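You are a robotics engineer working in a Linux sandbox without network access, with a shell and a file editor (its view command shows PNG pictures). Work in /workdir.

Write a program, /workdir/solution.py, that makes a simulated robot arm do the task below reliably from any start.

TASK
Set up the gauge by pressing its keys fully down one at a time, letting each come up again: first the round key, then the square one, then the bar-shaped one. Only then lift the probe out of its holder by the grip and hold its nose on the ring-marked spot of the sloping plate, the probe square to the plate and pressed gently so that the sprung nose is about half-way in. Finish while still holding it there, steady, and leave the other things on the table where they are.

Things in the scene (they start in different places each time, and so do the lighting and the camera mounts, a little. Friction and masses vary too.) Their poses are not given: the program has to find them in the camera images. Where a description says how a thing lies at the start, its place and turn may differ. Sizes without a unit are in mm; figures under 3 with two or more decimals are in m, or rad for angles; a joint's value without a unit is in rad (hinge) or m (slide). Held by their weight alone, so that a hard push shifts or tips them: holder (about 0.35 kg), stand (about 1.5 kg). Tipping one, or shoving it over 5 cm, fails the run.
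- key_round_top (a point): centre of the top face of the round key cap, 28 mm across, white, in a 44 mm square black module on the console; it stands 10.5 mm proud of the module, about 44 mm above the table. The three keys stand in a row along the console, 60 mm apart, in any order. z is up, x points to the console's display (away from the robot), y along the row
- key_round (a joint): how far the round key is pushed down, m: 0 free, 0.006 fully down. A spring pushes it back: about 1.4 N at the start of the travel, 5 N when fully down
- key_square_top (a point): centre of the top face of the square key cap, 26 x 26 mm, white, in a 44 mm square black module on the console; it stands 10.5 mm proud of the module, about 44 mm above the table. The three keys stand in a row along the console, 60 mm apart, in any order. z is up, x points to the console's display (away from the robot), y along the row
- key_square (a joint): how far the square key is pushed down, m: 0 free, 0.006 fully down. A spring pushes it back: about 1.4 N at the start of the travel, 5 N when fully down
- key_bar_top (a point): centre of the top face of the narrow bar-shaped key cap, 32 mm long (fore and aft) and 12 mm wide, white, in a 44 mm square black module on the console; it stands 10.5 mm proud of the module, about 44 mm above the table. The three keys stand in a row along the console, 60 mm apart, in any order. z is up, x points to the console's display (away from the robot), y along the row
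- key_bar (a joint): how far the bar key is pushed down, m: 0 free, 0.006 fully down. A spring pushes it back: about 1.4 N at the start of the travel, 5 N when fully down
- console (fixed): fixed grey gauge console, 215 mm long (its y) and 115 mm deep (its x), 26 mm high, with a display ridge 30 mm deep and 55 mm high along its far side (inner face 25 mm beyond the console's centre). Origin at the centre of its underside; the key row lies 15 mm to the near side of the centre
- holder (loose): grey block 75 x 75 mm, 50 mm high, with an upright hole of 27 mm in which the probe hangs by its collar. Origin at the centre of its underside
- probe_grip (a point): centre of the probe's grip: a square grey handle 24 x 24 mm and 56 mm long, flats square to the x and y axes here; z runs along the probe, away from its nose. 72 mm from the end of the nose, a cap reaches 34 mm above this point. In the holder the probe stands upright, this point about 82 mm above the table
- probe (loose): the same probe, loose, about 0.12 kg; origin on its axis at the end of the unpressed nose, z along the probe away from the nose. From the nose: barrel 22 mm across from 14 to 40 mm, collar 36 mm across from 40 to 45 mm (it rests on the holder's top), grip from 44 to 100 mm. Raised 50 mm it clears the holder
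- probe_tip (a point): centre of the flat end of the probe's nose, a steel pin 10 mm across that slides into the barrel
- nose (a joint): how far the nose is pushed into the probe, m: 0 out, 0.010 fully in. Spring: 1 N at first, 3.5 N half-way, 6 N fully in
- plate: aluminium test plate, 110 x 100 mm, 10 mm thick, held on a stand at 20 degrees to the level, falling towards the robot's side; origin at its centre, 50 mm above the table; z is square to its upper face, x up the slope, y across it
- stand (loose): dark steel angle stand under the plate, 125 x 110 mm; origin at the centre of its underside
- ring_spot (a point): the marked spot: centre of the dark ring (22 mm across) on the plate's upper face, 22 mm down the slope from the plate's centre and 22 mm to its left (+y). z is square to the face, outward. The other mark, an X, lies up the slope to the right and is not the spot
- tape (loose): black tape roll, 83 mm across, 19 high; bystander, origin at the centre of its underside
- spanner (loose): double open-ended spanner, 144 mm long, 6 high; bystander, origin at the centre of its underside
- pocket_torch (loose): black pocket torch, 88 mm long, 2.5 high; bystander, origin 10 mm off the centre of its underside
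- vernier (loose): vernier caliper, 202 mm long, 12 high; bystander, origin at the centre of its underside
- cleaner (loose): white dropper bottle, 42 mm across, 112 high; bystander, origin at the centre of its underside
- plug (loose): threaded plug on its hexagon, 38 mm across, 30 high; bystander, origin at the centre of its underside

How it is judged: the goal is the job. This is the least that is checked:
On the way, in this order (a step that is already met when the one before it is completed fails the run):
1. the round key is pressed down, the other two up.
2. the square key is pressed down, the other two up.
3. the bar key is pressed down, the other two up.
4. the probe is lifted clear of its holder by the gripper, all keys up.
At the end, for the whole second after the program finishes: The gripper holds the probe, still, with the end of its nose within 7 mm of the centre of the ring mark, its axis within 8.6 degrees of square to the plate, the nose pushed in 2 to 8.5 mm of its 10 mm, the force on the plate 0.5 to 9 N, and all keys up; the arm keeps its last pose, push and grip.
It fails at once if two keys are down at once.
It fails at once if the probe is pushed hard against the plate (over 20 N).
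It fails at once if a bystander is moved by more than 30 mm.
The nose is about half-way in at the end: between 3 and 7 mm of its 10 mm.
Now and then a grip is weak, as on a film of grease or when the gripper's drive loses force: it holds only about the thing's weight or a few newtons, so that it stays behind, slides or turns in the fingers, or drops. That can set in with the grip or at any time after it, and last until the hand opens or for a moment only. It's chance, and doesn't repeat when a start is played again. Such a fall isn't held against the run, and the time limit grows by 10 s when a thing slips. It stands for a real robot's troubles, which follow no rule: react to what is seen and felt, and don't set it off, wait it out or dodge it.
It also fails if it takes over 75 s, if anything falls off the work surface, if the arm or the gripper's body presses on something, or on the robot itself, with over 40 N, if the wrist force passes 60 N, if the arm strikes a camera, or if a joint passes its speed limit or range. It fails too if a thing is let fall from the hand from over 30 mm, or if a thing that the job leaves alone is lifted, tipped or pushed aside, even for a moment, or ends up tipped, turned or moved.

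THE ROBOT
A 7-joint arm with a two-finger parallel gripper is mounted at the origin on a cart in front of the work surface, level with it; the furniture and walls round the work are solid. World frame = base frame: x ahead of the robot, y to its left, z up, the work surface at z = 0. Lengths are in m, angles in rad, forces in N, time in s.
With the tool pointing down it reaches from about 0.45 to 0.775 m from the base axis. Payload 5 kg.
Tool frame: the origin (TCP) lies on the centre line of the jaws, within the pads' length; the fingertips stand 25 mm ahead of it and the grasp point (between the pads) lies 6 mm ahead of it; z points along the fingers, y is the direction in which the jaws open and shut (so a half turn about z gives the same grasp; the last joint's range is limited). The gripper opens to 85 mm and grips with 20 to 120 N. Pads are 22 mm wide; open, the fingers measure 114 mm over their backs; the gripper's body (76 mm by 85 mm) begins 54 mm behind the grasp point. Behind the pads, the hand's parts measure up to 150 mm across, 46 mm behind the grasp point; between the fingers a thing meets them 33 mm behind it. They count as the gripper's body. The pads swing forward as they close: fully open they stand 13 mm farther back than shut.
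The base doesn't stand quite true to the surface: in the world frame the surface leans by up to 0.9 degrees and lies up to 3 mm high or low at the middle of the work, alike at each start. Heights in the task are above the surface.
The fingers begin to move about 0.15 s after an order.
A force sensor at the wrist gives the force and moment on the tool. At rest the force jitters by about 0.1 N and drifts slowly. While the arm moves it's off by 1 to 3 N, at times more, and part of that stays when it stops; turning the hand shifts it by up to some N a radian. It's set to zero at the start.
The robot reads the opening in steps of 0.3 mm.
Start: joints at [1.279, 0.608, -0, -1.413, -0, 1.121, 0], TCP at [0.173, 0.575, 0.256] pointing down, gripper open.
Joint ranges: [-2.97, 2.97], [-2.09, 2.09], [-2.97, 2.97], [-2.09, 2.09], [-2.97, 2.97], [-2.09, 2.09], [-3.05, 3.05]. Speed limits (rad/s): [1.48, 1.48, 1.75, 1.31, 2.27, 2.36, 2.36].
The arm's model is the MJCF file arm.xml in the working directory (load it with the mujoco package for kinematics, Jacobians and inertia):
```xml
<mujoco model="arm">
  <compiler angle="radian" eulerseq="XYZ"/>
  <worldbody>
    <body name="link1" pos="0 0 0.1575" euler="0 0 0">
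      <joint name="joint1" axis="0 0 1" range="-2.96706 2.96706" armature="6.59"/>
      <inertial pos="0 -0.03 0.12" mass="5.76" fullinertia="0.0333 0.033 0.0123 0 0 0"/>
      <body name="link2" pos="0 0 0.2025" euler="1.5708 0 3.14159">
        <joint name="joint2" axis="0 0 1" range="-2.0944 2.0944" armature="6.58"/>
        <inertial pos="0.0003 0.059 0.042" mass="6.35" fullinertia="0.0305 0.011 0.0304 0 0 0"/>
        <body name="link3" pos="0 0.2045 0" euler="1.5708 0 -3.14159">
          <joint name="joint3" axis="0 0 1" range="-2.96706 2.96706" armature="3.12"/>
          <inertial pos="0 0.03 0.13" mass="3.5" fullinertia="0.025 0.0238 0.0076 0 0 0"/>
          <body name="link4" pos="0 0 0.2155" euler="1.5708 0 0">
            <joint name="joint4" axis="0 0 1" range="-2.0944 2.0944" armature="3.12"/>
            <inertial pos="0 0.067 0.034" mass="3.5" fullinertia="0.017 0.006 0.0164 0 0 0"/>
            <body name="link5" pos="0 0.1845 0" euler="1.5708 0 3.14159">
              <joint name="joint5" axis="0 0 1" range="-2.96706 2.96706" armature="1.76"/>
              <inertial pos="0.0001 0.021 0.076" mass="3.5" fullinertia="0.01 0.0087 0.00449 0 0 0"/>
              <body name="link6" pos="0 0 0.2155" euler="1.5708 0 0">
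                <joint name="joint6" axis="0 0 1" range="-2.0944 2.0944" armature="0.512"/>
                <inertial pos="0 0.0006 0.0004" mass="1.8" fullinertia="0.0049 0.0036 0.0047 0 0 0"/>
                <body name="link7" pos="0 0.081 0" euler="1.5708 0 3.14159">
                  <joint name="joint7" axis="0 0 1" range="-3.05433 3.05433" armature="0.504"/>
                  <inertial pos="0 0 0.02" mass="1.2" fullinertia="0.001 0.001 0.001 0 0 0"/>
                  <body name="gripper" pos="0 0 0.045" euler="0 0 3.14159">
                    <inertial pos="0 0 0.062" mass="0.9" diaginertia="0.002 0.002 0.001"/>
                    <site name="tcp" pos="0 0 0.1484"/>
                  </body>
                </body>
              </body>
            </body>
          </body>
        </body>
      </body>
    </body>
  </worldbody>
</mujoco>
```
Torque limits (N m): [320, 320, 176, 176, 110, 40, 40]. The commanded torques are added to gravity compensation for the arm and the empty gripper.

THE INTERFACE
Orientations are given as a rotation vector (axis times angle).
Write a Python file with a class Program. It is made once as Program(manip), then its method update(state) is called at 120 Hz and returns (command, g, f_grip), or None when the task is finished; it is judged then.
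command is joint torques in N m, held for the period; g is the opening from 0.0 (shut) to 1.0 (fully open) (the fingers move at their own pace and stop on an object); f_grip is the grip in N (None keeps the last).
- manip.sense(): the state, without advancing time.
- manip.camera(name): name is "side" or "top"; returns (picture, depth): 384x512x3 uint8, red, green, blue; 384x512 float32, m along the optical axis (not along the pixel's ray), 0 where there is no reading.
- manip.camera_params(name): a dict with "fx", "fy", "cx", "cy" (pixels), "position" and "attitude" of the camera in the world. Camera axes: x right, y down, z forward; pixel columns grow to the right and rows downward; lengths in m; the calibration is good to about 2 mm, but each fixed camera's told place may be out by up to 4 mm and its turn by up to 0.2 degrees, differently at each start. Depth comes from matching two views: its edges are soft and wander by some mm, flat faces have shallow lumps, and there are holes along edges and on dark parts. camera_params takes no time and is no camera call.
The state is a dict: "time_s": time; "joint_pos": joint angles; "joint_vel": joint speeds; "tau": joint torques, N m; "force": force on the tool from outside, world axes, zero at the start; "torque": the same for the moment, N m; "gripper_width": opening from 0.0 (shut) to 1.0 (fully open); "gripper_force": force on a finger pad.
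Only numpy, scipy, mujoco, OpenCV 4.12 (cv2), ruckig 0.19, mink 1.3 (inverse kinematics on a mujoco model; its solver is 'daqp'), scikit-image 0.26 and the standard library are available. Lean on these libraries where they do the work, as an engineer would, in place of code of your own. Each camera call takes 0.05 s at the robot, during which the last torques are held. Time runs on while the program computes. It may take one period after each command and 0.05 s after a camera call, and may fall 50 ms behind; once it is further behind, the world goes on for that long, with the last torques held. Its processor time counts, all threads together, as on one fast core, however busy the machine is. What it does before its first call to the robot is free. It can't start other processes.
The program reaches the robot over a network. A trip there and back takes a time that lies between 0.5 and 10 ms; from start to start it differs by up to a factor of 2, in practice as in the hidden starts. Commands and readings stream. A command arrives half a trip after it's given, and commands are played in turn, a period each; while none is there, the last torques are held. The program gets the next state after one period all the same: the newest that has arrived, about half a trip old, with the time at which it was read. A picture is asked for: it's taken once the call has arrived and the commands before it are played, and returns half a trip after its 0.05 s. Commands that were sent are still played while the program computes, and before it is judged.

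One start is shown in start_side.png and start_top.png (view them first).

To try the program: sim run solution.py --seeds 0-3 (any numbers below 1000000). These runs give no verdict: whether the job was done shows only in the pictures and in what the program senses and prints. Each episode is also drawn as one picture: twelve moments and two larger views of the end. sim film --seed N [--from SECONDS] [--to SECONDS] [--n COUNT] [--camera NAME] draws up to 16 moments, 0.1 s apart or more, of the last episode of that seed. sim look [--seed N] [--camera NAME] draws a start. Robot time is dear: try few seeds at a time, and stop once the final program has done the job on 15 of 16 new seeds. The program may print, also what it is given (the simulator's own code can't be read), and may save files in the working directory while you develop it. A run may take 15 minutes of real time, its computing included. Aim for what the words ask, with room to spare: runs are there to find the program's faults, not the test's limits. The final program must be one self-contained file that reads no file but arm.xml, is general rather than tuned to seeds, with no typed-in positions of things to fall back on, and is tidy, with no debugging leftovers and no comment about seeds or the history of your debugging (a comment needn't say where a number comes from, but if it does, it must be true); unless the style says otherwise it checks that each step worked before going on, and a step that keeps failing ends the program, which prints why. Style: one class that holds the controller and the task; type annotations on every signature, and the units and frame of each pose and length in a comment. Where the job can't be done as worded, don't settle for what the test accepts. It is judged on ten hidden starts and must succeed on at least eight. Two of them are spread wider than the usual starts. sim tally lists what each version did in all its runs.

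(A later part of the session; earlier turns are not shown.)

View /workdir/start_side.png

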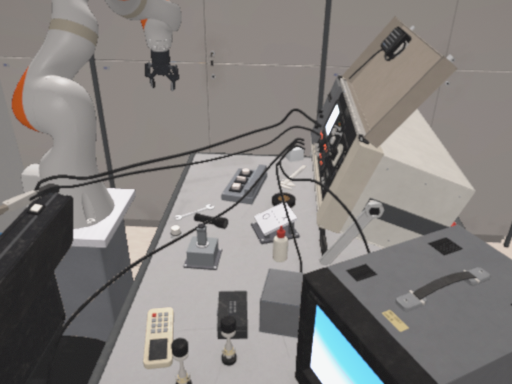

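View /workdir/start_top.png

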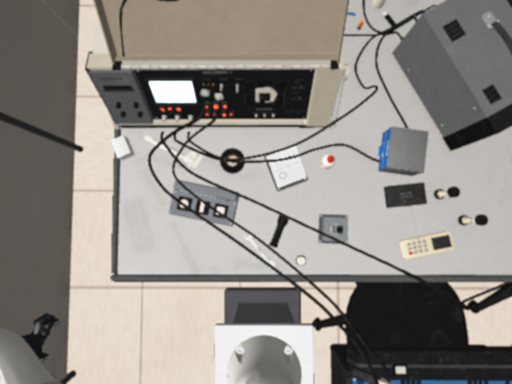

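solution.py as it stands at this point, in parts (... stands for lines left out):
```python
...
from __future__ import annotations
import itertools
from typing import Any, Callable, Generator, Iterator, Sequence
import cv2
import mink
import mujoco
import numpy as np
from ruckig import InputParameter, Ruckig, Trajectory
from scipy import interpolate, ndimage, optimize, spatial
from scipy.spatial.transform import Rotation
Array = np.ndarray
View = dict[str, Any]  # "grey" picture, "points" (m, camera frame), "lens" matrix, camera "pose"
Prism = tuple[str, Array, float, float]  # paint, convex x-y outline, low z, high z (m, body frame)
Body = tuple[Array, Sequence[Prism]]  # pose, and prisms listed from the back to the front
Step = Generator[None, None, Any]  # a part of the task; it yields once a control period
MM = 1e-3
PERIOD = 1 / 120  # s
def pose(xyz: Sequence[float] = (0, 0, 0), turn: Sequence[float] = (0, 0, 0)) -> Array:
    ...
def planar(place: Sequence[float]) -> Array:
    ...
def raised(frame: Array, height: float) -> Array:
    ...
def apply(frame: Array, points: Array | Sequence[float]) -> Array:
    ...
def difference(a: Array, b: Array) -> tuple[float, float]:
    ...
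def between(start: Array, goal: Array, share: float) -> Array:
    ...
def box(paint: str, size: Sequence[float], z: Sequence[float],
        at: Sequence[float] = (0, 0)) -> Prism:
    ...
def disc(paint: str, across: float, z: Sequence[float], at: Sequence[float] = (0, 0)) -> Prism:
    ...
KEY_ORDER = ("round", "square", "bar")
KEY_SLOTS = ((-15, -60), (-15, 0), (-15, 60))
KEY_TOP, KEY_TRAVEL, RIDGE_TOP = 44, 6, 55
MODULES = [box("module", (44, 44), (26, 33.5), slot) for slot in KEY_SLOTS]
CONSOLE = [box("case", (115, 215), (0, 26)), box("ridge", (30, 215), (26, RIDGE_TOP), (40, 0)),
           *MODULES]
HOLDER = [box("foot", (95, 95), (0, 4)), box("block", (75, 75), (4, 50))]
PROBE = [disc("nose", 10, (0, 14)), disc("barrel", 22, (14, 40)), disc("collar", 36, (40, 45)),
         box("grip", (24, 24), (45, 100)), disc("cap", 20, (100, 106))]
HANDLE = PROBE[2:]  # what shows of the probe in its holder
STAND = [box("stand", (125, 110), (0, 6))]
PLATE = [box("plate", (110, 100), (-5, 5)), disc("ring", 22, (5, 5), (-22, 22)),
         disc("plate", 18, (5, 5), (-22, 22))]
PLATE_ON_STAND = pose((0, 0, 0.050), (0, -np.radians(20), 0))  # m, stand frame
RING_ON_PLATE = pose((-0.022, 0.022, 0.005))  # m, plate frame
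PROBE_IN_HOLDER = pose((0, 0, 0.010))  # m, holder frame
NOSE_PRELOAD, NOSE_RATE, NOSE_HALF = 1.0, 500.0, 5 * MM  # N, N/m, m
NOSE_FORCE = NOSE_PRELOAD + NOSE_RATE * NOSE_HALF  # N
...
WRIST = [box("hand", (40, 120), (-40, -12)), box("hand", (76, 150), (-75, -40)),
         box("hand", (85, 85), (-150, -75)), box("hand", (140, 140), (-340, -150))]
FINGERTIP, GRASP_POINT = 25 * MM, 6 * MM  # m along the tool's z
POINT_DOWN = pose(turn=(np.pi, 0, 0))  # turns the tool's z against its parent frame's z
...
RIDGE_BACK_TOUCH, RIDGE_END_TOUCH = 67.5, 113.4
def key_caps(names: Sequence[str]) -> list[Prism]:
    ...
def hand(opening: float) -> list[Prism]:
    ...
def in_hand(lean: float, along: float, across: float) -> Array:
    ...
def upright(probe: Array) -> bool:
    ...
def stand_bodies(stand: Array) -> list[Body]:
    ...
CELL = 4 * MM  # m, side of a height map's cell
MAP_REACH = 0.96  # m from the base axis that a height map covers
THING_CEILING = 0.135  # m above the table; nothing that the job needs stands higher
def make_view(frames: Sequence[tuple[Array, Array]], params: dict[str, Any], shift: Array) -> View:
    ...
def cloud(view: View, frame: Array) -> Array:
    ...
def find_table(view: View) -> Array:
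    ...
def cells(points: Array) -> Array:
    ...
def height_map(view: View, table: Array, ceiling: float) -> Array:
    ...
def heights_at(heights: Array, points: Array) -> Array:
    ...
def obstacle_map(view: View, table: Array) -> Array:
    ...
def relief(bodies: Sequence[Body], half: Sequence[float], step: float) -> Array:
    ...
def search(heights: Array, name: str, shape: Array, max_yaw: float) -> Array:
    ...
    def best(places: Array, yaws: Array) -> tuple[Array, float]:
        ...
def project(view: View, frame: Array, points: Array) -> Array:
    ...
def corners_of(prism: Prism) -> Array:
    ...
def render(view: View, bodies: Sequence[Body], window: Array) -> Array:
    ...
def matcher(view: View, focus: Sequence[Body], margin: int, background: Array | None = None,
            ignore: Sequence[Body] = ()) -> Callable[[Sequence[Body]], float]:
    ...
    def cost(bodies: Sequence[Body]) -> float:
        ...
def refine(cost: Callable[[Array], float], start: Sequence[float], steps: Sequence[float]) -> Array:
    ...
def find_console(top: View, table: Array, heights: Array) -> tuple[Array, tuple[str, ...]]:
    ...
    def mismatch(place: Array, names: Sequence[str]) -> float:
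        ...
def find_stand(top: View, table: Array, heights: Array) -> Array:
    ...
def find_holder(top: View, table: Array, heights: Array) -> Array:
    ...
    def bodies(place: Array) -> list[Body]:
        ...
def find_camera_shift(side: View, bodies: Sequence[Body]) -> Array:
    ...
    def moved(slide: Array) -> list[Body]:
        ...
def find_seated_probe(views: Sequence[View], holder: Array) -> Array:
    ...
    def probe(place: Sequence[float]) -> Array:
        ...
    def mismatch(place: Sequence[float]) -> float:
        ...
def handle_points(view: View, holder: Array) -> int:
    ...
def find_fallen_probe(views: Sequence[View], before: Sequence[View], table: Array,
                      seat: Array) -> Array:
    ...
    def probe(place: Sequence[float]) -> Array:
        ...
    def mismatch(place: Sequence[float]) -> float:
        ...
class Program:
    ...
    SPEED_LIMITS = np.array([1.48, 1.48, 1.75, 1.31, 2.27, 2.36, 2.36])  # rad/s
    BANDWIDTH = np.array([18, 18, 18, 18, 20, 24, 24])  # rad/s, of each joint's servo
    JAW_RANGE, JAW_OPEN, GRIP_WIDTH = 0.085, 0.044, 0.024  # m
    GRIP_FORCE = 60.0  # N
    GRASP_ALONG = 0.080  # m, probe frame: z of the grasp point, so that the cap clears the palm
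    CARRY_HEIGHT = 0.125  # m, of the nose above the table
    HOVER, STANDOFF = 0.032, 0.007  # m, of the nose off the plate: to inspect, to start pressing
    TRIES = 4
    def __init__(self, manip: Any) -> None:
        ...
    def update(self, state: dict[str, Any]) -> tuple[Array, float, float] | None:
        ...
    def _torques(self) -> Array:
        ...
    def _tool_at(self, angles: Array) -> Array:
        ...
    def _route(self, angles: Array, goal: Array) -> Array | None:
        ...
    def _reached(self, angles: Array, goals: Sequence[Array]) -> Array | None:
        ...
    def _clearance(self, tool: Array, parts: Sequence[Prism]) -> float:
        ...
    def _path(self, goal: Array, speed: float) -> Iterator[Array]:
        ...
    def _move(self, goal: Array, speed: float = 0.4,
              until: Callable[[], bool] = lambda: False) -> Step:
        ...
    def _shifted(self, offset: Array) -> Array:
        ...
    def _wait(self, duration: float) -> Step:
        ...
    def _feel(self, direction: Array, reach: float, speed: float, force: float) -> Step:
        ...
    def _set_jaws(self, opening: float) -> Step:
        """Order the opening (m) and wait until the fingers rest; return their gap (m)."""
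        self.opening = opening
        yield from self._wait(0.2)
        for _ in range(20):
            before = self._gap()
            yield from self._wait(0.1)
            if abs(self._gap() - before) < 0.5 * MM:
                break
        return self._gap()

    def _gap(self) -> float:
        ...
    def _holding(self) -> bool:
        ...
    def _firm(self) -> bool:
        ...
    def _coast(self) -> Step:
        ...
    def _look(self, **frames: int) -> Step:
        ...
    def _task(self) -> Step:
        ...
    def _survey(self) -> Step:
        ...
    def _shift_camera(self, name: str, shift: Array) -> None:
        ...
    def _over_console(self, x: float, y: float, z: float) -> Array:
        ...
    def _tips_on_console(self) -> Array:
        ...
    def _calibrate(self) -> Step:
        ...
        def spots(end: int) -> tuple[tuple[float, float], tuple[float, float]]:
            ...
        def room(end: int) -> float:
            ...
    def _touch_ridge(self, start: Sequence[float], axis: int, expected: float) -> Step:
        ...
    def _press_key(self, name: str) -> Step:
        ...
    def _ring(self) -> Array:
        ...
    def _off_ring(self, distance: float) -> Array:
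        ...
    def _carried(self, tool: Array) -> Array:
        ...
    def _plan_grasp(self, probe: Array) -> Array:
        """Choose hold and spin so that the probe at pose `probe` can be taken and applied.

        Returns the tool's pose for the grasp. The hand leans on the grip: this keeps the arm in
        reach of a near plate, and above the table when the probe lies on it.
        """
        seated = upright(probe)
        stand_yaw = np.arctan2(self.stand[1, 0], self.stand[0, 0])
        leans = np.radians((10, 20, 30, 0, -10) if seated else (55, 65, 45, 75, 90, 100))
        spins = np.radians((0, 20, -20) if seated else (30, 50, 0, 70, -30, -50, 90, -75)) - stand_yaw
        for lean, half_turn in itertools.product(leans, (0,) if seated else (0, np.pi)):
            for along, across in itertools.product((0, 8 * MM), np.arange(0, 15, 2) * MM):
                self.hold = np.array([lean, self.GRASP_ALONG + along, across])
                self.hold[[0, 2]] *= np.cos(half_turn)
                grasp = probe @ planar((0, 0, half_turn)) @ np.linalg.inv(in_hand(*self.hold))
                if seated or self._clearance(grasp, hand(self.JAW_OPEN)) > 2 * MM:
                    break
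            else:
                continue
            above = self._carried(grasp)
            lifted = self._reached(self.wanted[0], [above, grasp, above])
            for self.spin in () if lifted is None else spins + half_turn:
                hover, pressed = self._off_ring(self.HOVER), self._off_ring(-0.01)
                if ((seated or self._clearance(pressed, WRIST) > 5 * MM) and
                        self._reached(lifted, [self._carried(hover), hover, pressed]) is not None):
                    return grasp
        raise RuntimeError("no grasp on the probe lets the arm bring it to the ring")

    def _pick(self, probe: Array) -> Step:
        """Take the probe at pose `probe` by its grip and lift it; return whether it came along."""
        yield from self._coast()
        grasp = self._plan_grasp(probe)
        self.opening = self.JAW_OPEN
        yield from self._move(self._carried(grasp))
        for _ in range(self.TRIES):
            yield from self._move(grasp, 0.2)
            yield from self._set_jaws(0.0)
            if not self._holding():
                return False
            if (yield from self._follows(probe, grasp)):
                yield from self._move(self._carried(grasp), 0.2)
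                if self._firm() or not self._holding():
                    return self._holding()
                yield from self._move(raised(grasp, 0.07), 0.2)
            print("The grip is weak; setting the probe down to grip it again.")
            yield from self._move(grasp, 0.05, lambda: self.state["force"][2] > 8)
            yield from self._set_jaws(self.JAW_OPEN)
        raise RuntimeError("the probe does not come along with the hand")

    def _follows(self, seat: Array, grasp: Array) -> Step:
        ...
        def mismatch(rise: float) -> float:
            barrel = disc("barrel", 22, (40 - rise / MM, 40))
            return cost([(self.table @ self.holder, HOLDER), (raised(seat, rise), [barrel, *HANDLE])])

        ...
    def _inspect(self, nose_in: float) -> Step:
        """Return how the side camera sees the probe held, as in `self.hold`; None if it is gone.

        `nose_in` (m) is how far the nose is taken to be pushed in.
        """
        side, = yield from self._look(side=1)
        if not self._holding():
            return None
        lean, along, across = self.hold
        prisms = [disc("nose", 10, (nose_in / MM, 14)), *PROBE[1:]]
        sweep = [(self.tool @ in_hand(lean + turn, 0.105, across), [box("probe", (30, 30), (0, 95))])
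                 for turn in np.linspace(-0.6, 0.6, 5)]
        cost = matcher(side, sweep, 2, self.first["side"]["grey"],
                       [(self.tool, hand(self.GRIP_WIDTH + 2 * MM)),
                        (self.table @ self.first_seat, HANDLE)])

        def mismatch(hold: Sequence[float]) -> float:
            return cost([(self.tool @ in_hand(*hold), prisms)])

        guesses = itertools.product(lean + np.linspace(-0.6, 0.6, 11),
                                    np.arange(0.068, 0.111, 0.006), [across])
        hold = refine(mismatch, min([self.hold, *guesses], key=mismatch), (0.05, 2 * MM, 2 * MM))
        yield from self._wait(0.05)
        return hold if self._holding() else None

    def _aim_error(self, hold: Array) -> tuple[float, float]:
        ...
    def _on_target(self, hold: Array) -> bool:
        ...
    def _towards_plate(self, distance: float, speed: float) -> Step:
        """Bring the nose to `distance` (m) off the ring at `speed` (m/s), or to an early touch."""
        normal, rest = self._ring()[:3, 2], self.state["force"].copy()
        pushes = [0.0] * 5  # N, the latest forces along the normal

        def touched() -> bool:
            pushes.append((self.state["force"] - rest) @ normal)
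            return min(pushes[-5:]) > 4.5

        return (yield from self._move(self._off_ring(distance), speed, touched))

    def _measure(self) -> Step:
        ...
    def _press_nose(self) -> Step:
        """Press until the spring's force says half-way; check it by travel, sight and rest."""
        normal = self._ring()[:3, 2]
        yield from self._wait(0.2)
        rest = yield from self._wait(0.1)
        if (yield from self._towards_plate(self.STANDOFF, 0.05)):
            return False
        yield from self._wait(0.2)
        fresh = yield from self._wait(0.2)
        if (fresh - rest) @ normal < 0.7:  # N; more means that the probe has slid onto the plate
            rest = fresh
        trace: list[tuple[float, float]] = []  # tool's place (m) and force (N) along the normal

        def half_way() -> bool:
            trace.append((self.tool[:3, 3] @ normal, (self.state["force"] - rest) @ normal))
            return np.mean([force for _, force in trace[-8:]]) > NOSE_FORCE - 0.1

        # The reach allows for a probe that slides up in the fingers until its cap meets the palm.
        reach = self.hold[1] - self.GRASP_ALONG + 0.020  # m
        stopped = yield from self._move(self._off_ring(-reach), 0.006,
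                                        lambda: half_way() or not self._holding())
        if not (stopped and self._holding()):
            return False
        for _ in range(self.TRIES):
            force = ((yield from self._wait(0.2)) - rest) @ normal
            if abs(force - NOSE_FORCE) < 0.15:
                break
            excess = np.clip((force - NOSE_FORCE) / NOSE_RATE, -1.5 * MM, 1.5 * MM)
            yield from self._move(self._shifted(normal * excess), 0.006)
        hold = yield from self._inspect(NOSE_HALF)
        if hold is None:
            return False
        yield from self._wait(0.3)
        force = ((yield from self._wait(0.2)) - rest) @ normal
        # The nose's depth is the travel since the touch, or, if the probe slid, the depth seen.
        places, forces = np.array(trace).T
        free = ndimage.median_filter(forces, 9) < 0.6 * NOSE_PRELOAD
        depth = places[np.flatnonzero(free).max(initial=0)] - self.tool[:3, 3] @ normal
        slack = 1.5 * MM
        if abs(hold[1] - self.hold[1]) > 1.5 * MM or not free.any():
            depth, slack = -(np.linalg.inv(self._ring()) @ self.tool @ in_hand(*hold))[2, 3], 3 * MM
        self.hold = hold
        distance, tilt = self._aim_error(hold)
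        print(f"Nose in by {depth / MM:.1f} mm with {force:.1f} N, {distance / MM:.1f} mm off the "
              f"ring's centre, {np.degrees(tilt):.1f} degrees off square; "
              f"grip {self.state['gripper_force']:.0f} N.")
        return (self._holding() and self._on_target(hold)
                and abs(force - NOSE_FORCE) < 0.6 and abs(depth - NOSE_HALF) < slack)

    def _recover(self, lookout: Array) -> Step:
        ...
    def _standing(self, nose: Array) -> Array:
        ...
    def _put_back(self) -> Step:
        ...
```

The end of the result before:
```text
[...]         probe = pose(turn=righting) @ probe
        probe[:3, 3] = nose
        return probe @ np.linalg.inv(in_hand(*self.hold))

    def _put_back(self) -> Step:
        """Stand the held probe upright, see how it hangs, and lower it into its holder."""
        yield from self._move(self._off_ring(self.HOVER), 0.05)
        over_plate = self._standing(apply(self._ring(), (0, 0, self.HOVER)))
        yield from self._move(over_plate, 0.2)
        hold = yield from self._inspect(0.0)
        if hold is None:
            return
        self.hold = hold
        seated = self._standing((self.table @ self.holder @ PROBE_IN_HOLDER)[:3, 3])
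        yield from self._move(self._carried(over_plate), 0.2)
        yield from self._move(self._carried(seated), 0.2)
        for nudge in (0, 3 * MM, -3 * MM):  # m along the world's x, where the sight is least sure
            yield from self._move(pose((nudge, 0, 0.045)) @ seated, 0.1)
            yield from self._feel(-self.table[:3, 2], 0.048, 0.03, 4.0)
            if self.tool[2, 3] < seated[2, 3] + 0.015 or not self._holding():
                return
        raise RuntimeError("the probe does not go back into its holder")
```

```bash
cd /workdir; python - <<'E'
s=open('solution.py').read()
def rep(a,b):
    global s
    assert s.count(a)==1,a
    s=s.replace(a,b)
rep('''                yield from self._move(raised(grasp, 0.07), 0.2)
''','''                yield from self._move(raised(grasp, 0.05), 0.12)
''')
rep('self._move(grasp, 0.05, lambda: self.state["force"][2] > 8)','self._move(grasp, 0.02, lambda: self.state["force"][2] > 8)')
rep("pushes = [0.0] * 5","pushes = [0.0] * 3"); rep("min(pushes[-5:]) > 4.5","min(pushes[-3:]) > NOSE_FORCE"); rep("self._towards_plate(self.STANDOFF, 0.05)","self._towards_plate(self.STANDOFF, 0.035)")
rep('''(30, 50, 0, 70, -30, -50, 90, -75)) - stand_yaw''','''(30, 50, 0, 70, -30, -50, 90, -75))''')
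rep("else spins + half_turn:","else spins - stand_yaw + half_turn:")
rep('''            barrel = disc("barrel", 22, (40 - rise / MM, 40))
            return cost([(self.table @ self.holder, HOLDER), (raised(seat, rise), [barrel, *HANDLE])])
''','''            showing = [disc("barrel", 22, (40 - rise / MM, 40)), *HANDLE]
            return cost([(self.table @ self.holder, HOLDER), (raised(seat, rise), showing)])
''')
rep('''        sweep = [(self.tool @ in_hand(lean + turn, 0.105, across), [box("probe", (30, 30), (0, 95))])
''','''        envelope = [box("probe", (30, 30), (0, 95))]
        sweep = [(self.tool @ in_hand(lean + turn, 0.105, across), envelope)
''')
rep('''until the fingers rest; return their gap (m)."""''','''until the fingers rest."""''')
rep('''                break
        return self._gap()
''','''                break
''')
rep('''        """Bring the nose to `distance` (m) off the ring at `speed` (m/s), or to an early touch."""''','''        """Bring the nose to `distance` (m) off the ring at `speed` (m/s); True if it touched."""''')
rep('''    lean, along, across = self.hold''','''    lean, _, across = self.hold''')
rep('''        for end_placeholder''','') if False else None
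open('solution.py','w').write(s)
E
wc -l solution.py; grep -n '^def \|^class ' solution.py | awk -F'[ (]' '{print $2}' | sort | uniq -d; awk 'length>100{print FILENAME": "FNR}' solution.py; time sim run solution.py --seeds 100-107 | grep -v drawn
```

```text
1044 solution.py
seed 100: ran (33.88 s, 1.4 s of it while the program computed)
  peaks (forces smoothed over 0.04 s; joint_speed as a share of its limit): {'wrist_N': 17.01, 'joint_speed': 0.64}
  printed:
    Keys from left to right: bar, round, square
    Nose in by 4.9 mm with 3.5 N, 0.9 mm off the ring's centre, 0.6 degrees off square; grip 59 N.
    Done at 32.6 s: the nose is held on the ring.
seed 101: ran (35.02 s, 1.41 s of it while the program computed)
  peaks (forces smoothed over 0.04 s; joint_speed as a share of its limit): {'wrist_N': 17.36, 'joint_speed': 0.64}
  printed:
    Keys from left to right: bar, round, square
    Nose in by 4.9 mm with 3.5 N, 0.5 mm off the ring's centre, 1.1 degrees off square; grip 59 N.
    Done at 33.7 s: the nose is held on the ring.
seed 102: ran (35.42 s, 1.13 s of it while the program computed)
  peaks (forces smoothed over 0.04 s; joint_speed as a share of its limit): {'wrist_N': 15.49, 'joint_speed': 0.63}
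  printed:
    Keys from left to right: square, round, bar
    Nose in by 4.5 mm with 3.4 N, 0.7 mm off the ring's centre, 0.6 degrees off square; grip 58 N.
    Done at 34.1 s: the nose is held on the ring.
seed 103: ran (35.05 s, 1.12 s of it while the program computed)
  peaks (forces smoothed over 0.04 s; joint_speed as a share of its limit): {'wrist_N': 14.83, 'joint_speed': 0.62}
  printed:
    Keys from left to right: bar, square, round
    Nose in by 4.6 mm with 3.5 N, 0.1 mm off the ring's centre, 0.2 degrees off square; grip 59 N.
    Done at 33.8 s: the nose is held on the ring.
seed 104: ran (34.11 s, 1.27 s of it while the program computed)
  peaks (forces smoothed over 0.04 s; joint_speed as a share of its limit): {'wrist_N': 15.76, 'joint_speed': 0.64}
  printed:
    Keys from left to right: square, round, bar
    Nose in by 4.9 mm with 3.6 N, 0.3 mm off the ring's centre, 0.6 degrees off square; grip 59 N.
    Done at 32.8 s: the nose is held on the ring.
seed 105: ran (35.01 s, 1.05 s of it while the program computed)
  peaks (forces smoothed over 0.04 s; joint_speed as a share of its limit): {'wrist_N': 15.46, 'joint_speed': 0.61}
  printed:
    Keys from left to right: round, bar, square
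    Nose in by 4.8 mm with 3.5 N, 0.3 mm off the ring's centre, 0.3 degrees off square; grip 59 N.
    Done at 33.7 s: the nose is held on the ring.
seed 106: ran (34.2 s, 1.22 s of it while the program computed)
  peaks (forces smoothed over 0.04 s; joint_speed as a share of its limit): {'wrist_N': 16.25, 'joint_speed': 0.63}
  printed:
    Keys from left to right: square, round, bar
    Nose in by 4.6 mm with 3.5 N, 0.0 mm off the ring's centre, 0.0 degrees off square; grip 59 N.
    Done at 32.9 s: the nose is held on the ring.
seed 107: ran (33.66 s, 1.15 s of it while the program computed)
  peaks (forces smoothed over 0.04 s; joint_speed as a share of its limit): {'wrist_N': 15.71, 'joint_speed': 0.64}
  printed:
    Keys from left to right: bar, square, round
    Nose in by 4.9 mm with 3.5 N, 1.1 mm off the ring's centre, 1.1 degrees off square; grip 59 N.
    Done at 32.4 s: the nose is held on the ring.
8 run

real	7m48.846s
user	0m0.101s
sys	0m0.051s
```

```bash
cd /workdir; sim run solution.py --seeds 108-115 | grep -v drawn; sim tally | tail -4; ls pics/film* | tail -30 | tr '\n' ' '; grep -c '^$' solution.py; grep -n '^class\|^# ---' solution.py
python - <<'E'
import cv2,glob,numpy as np
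ims=[]
for s in range(100,116):
    im=cv2.imread(glob.glob(f'pics/film_*_{s}.png')[0])
    a=cv2.resize(im[880:1010,130:330],(240,156),interpolation=cv2.INTER_CUBIC); b=cv2.resize(im[860:1000,820:970],None,fx=1.6,fy=1.6,interpolation=cv2.INTER_CUBIC)
    a=cv2.resize(a,(480,312),interpolation=cv2.INTER_CUBIC)[40:]; b=cv2.resize(im[870:960,820:980],(480,270),interpolation=cv2.INTER_CUBIC)
    c=np.vstack([a,b]); cv2.putText(c,str(s),(5,22),0,.8,(0,255,255),2); ims.append(c)
cv2.imwrite('m.png',np.vstack([np.hstack(ims[i:i+4]) for i in (0,4)])); cv2.imwrite('m2.png',np.vstack([np.hstack(ims[i:i+4]) for i in (8,12)]))
E
```

View /workdir/m.png

View /workdir/m2.png

```text
seed 108: ran (33.77 s, 1.32 s of it while the program computed)
  peaks (forces smoothed over 0.04 s; joint_speed as a share of its limit): {'wrist_N': 17.18, 'joint_speed': 0.66}
  printed:
    Keys from left to right: bar, square, round
    Nose in by 4.8 mm with 3.4 N, 0.7 mm off the ring's centre, 0.6 degrees off square; grip 59 N.
    Done at 32.5 s: the nose is held on the ring.
seed 109: ran (34.11 s, 1.2 s of it while the program computed)
  peaks (forces smoothed over 0.04 s; joint_speed as a share of its limit): {'wrist_N': 15.23, 'joint_speed': 0.62}
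  printed:
    Keys from left to right: bar, square, round
    Nose in by 4.8 mm with 3.5 N, 0.4 mm off the ring's centre, 0.5 degrees off square; grip 59 N.
    Done at 32.8 s: the nose is held on the ring.
seed 110: ran (32.87 s, 1.27 s of it while the program computed)
  peaks (forces smoothed over 0.04 s; joint_speed as a share of its limit): {'wrist_N': 15.4, 'joint_speed': 0.64}
  printed:
    Keys from left to right: square, round, bar
    Nose in by 4.6 mm with 3.5 N, 0.6 mm off the ring's centre, 0.6 degrees off square; grip 59 N.
    Done at 31.6 s: the nose is held on the ring.
seed 111: ran (33.14 s, 1.19 s of it while the program computed)
  peaks (forces smoothed over 0.04 s; joint_speed as a share of its limit): {'wrist_N': 16.51, 'joint_speed': 0.63}
  printed:
    Keys from left to right: round, square, bar
    Nose in by 4.8 mm with 3.5 N, 1.1 mm off the ring's centre, 0.9 degrees off square; grip 59 N.
    Done at 31.8 s: the nose is held on the ring.
seed 112: ran (34.79 s, 1.32 s of it while the program computed)
  peaks (forces smoothed over 0.04 s; joint_speed as a share of its limit): {'wrist_N': 16.59, 'joint_speed': 0.64}
  printed:
    Keys from left to right: round, bar, square
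    Nose in by 4.5 mm with 3.5 N, 0.2 mm off the ring's centre, 0.1 degrees off square; grip 59 N.
    Done at 33.5 s: the nose is held on the ring.
seed 113: ran (37.18 s, 1.38 s of it while the program computed)
  peaks (forces smoothed over 0.04 s; joint_speed as a share of its limit): {'wrist_N': 17.7, 'joint_speed': 0.64}
  printed:
    Keys from left to right: round, bar, square
    The grip is weak; setting the probe down to grip it again.
    Nose in by 4.8 mm with 3.4 N, 0.4 mm off the ring's centre, 1.0 degrees off square; grip 59 N.
    Done at 35.9 s: the nose is held on the ring.
seed 114: ran (33.06 s, 1.23 s of it while the program computed)
  peaks (forces smoothed over 0.04 s; joint_speed as a share of its limit): {'wrist_N': 18.02, 'joint_speed': 0.69}
  printed:
    Keys from left to right: bar, round, square
    Nose in by 5.0 mm with 3.6 N, 0.1 mm off the ring's centre, 0.5 degrees off square; grip 59 N.
    Done at 31.8 s: the nose is held on the ring.
seed 115: ran (33.35 s, 1.24 s of it while the program computed)
  peaks (forces smoothed over 0.04 s; joint_speed as a share of its limit): {'wrist_N': 15.56, 'joint_speed': 0.64}
  printed:
    Keys from left to right: round, square, bar
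    Nose in by 4.9 mm with 3.6 N, 0.2 mm off the ring's centre, 0.4 degrees off square; grip 59 N.
    Done at 32.0 s: the nose is held on the ring.
8 run
version 5, dev.py: 8 runs, on seeds 12-14,16,20,24-25,31; peak wrist force 17 N, highest fall 0 mm, largest shift of a thing to be left alone 0 mm
version 6, dev.py: 4 runs, on seeds 0-3; peak wrist force 15 N, highest fall 107 mm, largest shift of a thing to be left alone 7 mm
version 7, dev.py: 4 runs, on seeds 0-3; peak wrist force 11 N, highest fall 101 mm, largest shift of a thing to be left alone 23 mm
version 8, solution.py as it stands: 16 runs, on seeds 100-115; peak wrist force 18 N, highest fall 0 mm, largest shift of a thing to be left alone 0 mm
pics/film_27_14.png pics/film_27_16.png pics/film_27_20.png pics/film_27_24.png pics/film_27_25.png pics/film_27_31.png pics/film_31_0.png pics/film_31_1.png pics/film_31_2.png pics/film_31_3.png pics/film_35_0.png pics/film_35_1.png pics/film_35_2.png pics/film_35_3.png pics/film_43_100.png pics/film_43_101.png pics/film_43_102.png pics/film_43_103.png pics/film_43_104.png pics/film_43_105.png pics/film_43_106.png pics/film_43_107.png pics/film_51_108.png pics/film_51_109.png pics/film_51_110.png pics/film_51_111.png pics/film_51_112.png pics/film_51_113.png pics/film_51_114.png pics/film_51_115.png 166
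33:# ------------------------------------------------------------------------------------ geometry
152:# ---------------------------------------------------------------------------- finding by depth
268:# -------------------------------------------------------------------------- fitting by picture
482:# ------------------------------------------------------------------------------ arm and task
484:class Program:
```

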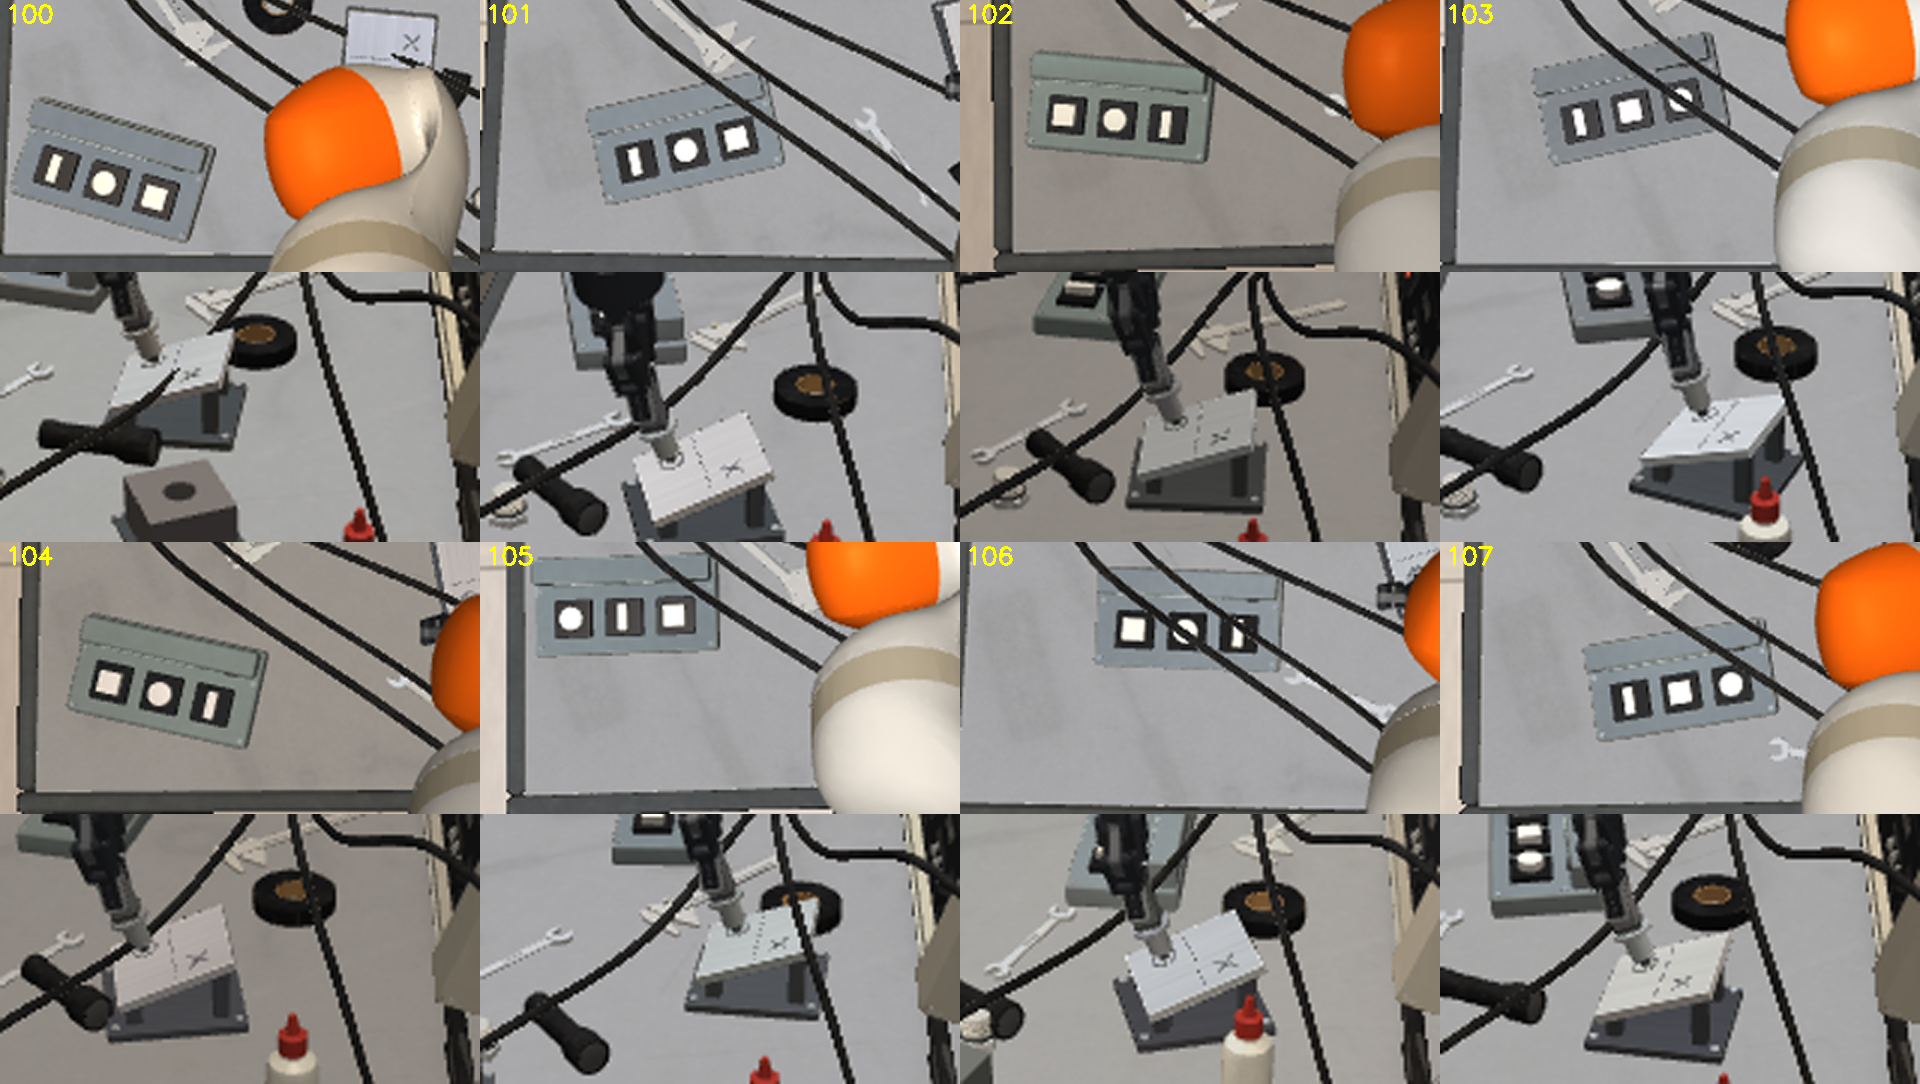

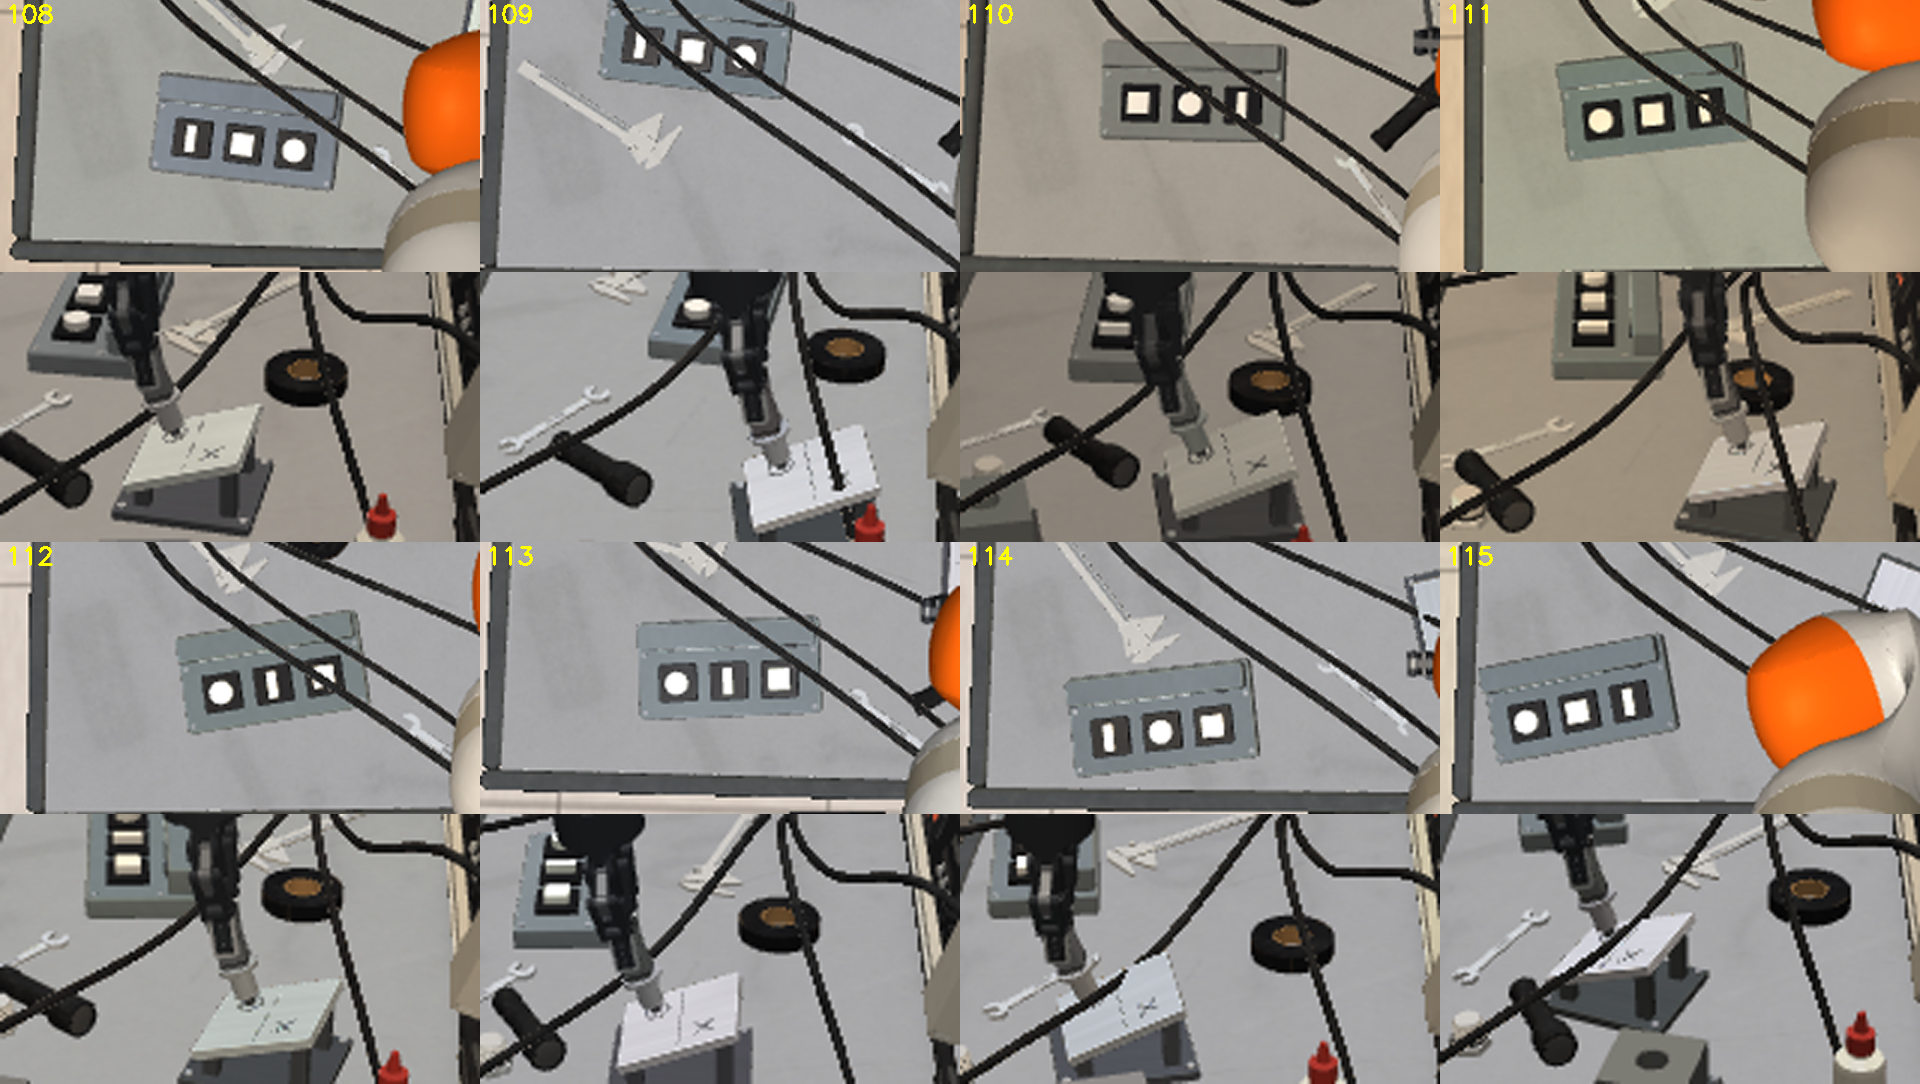

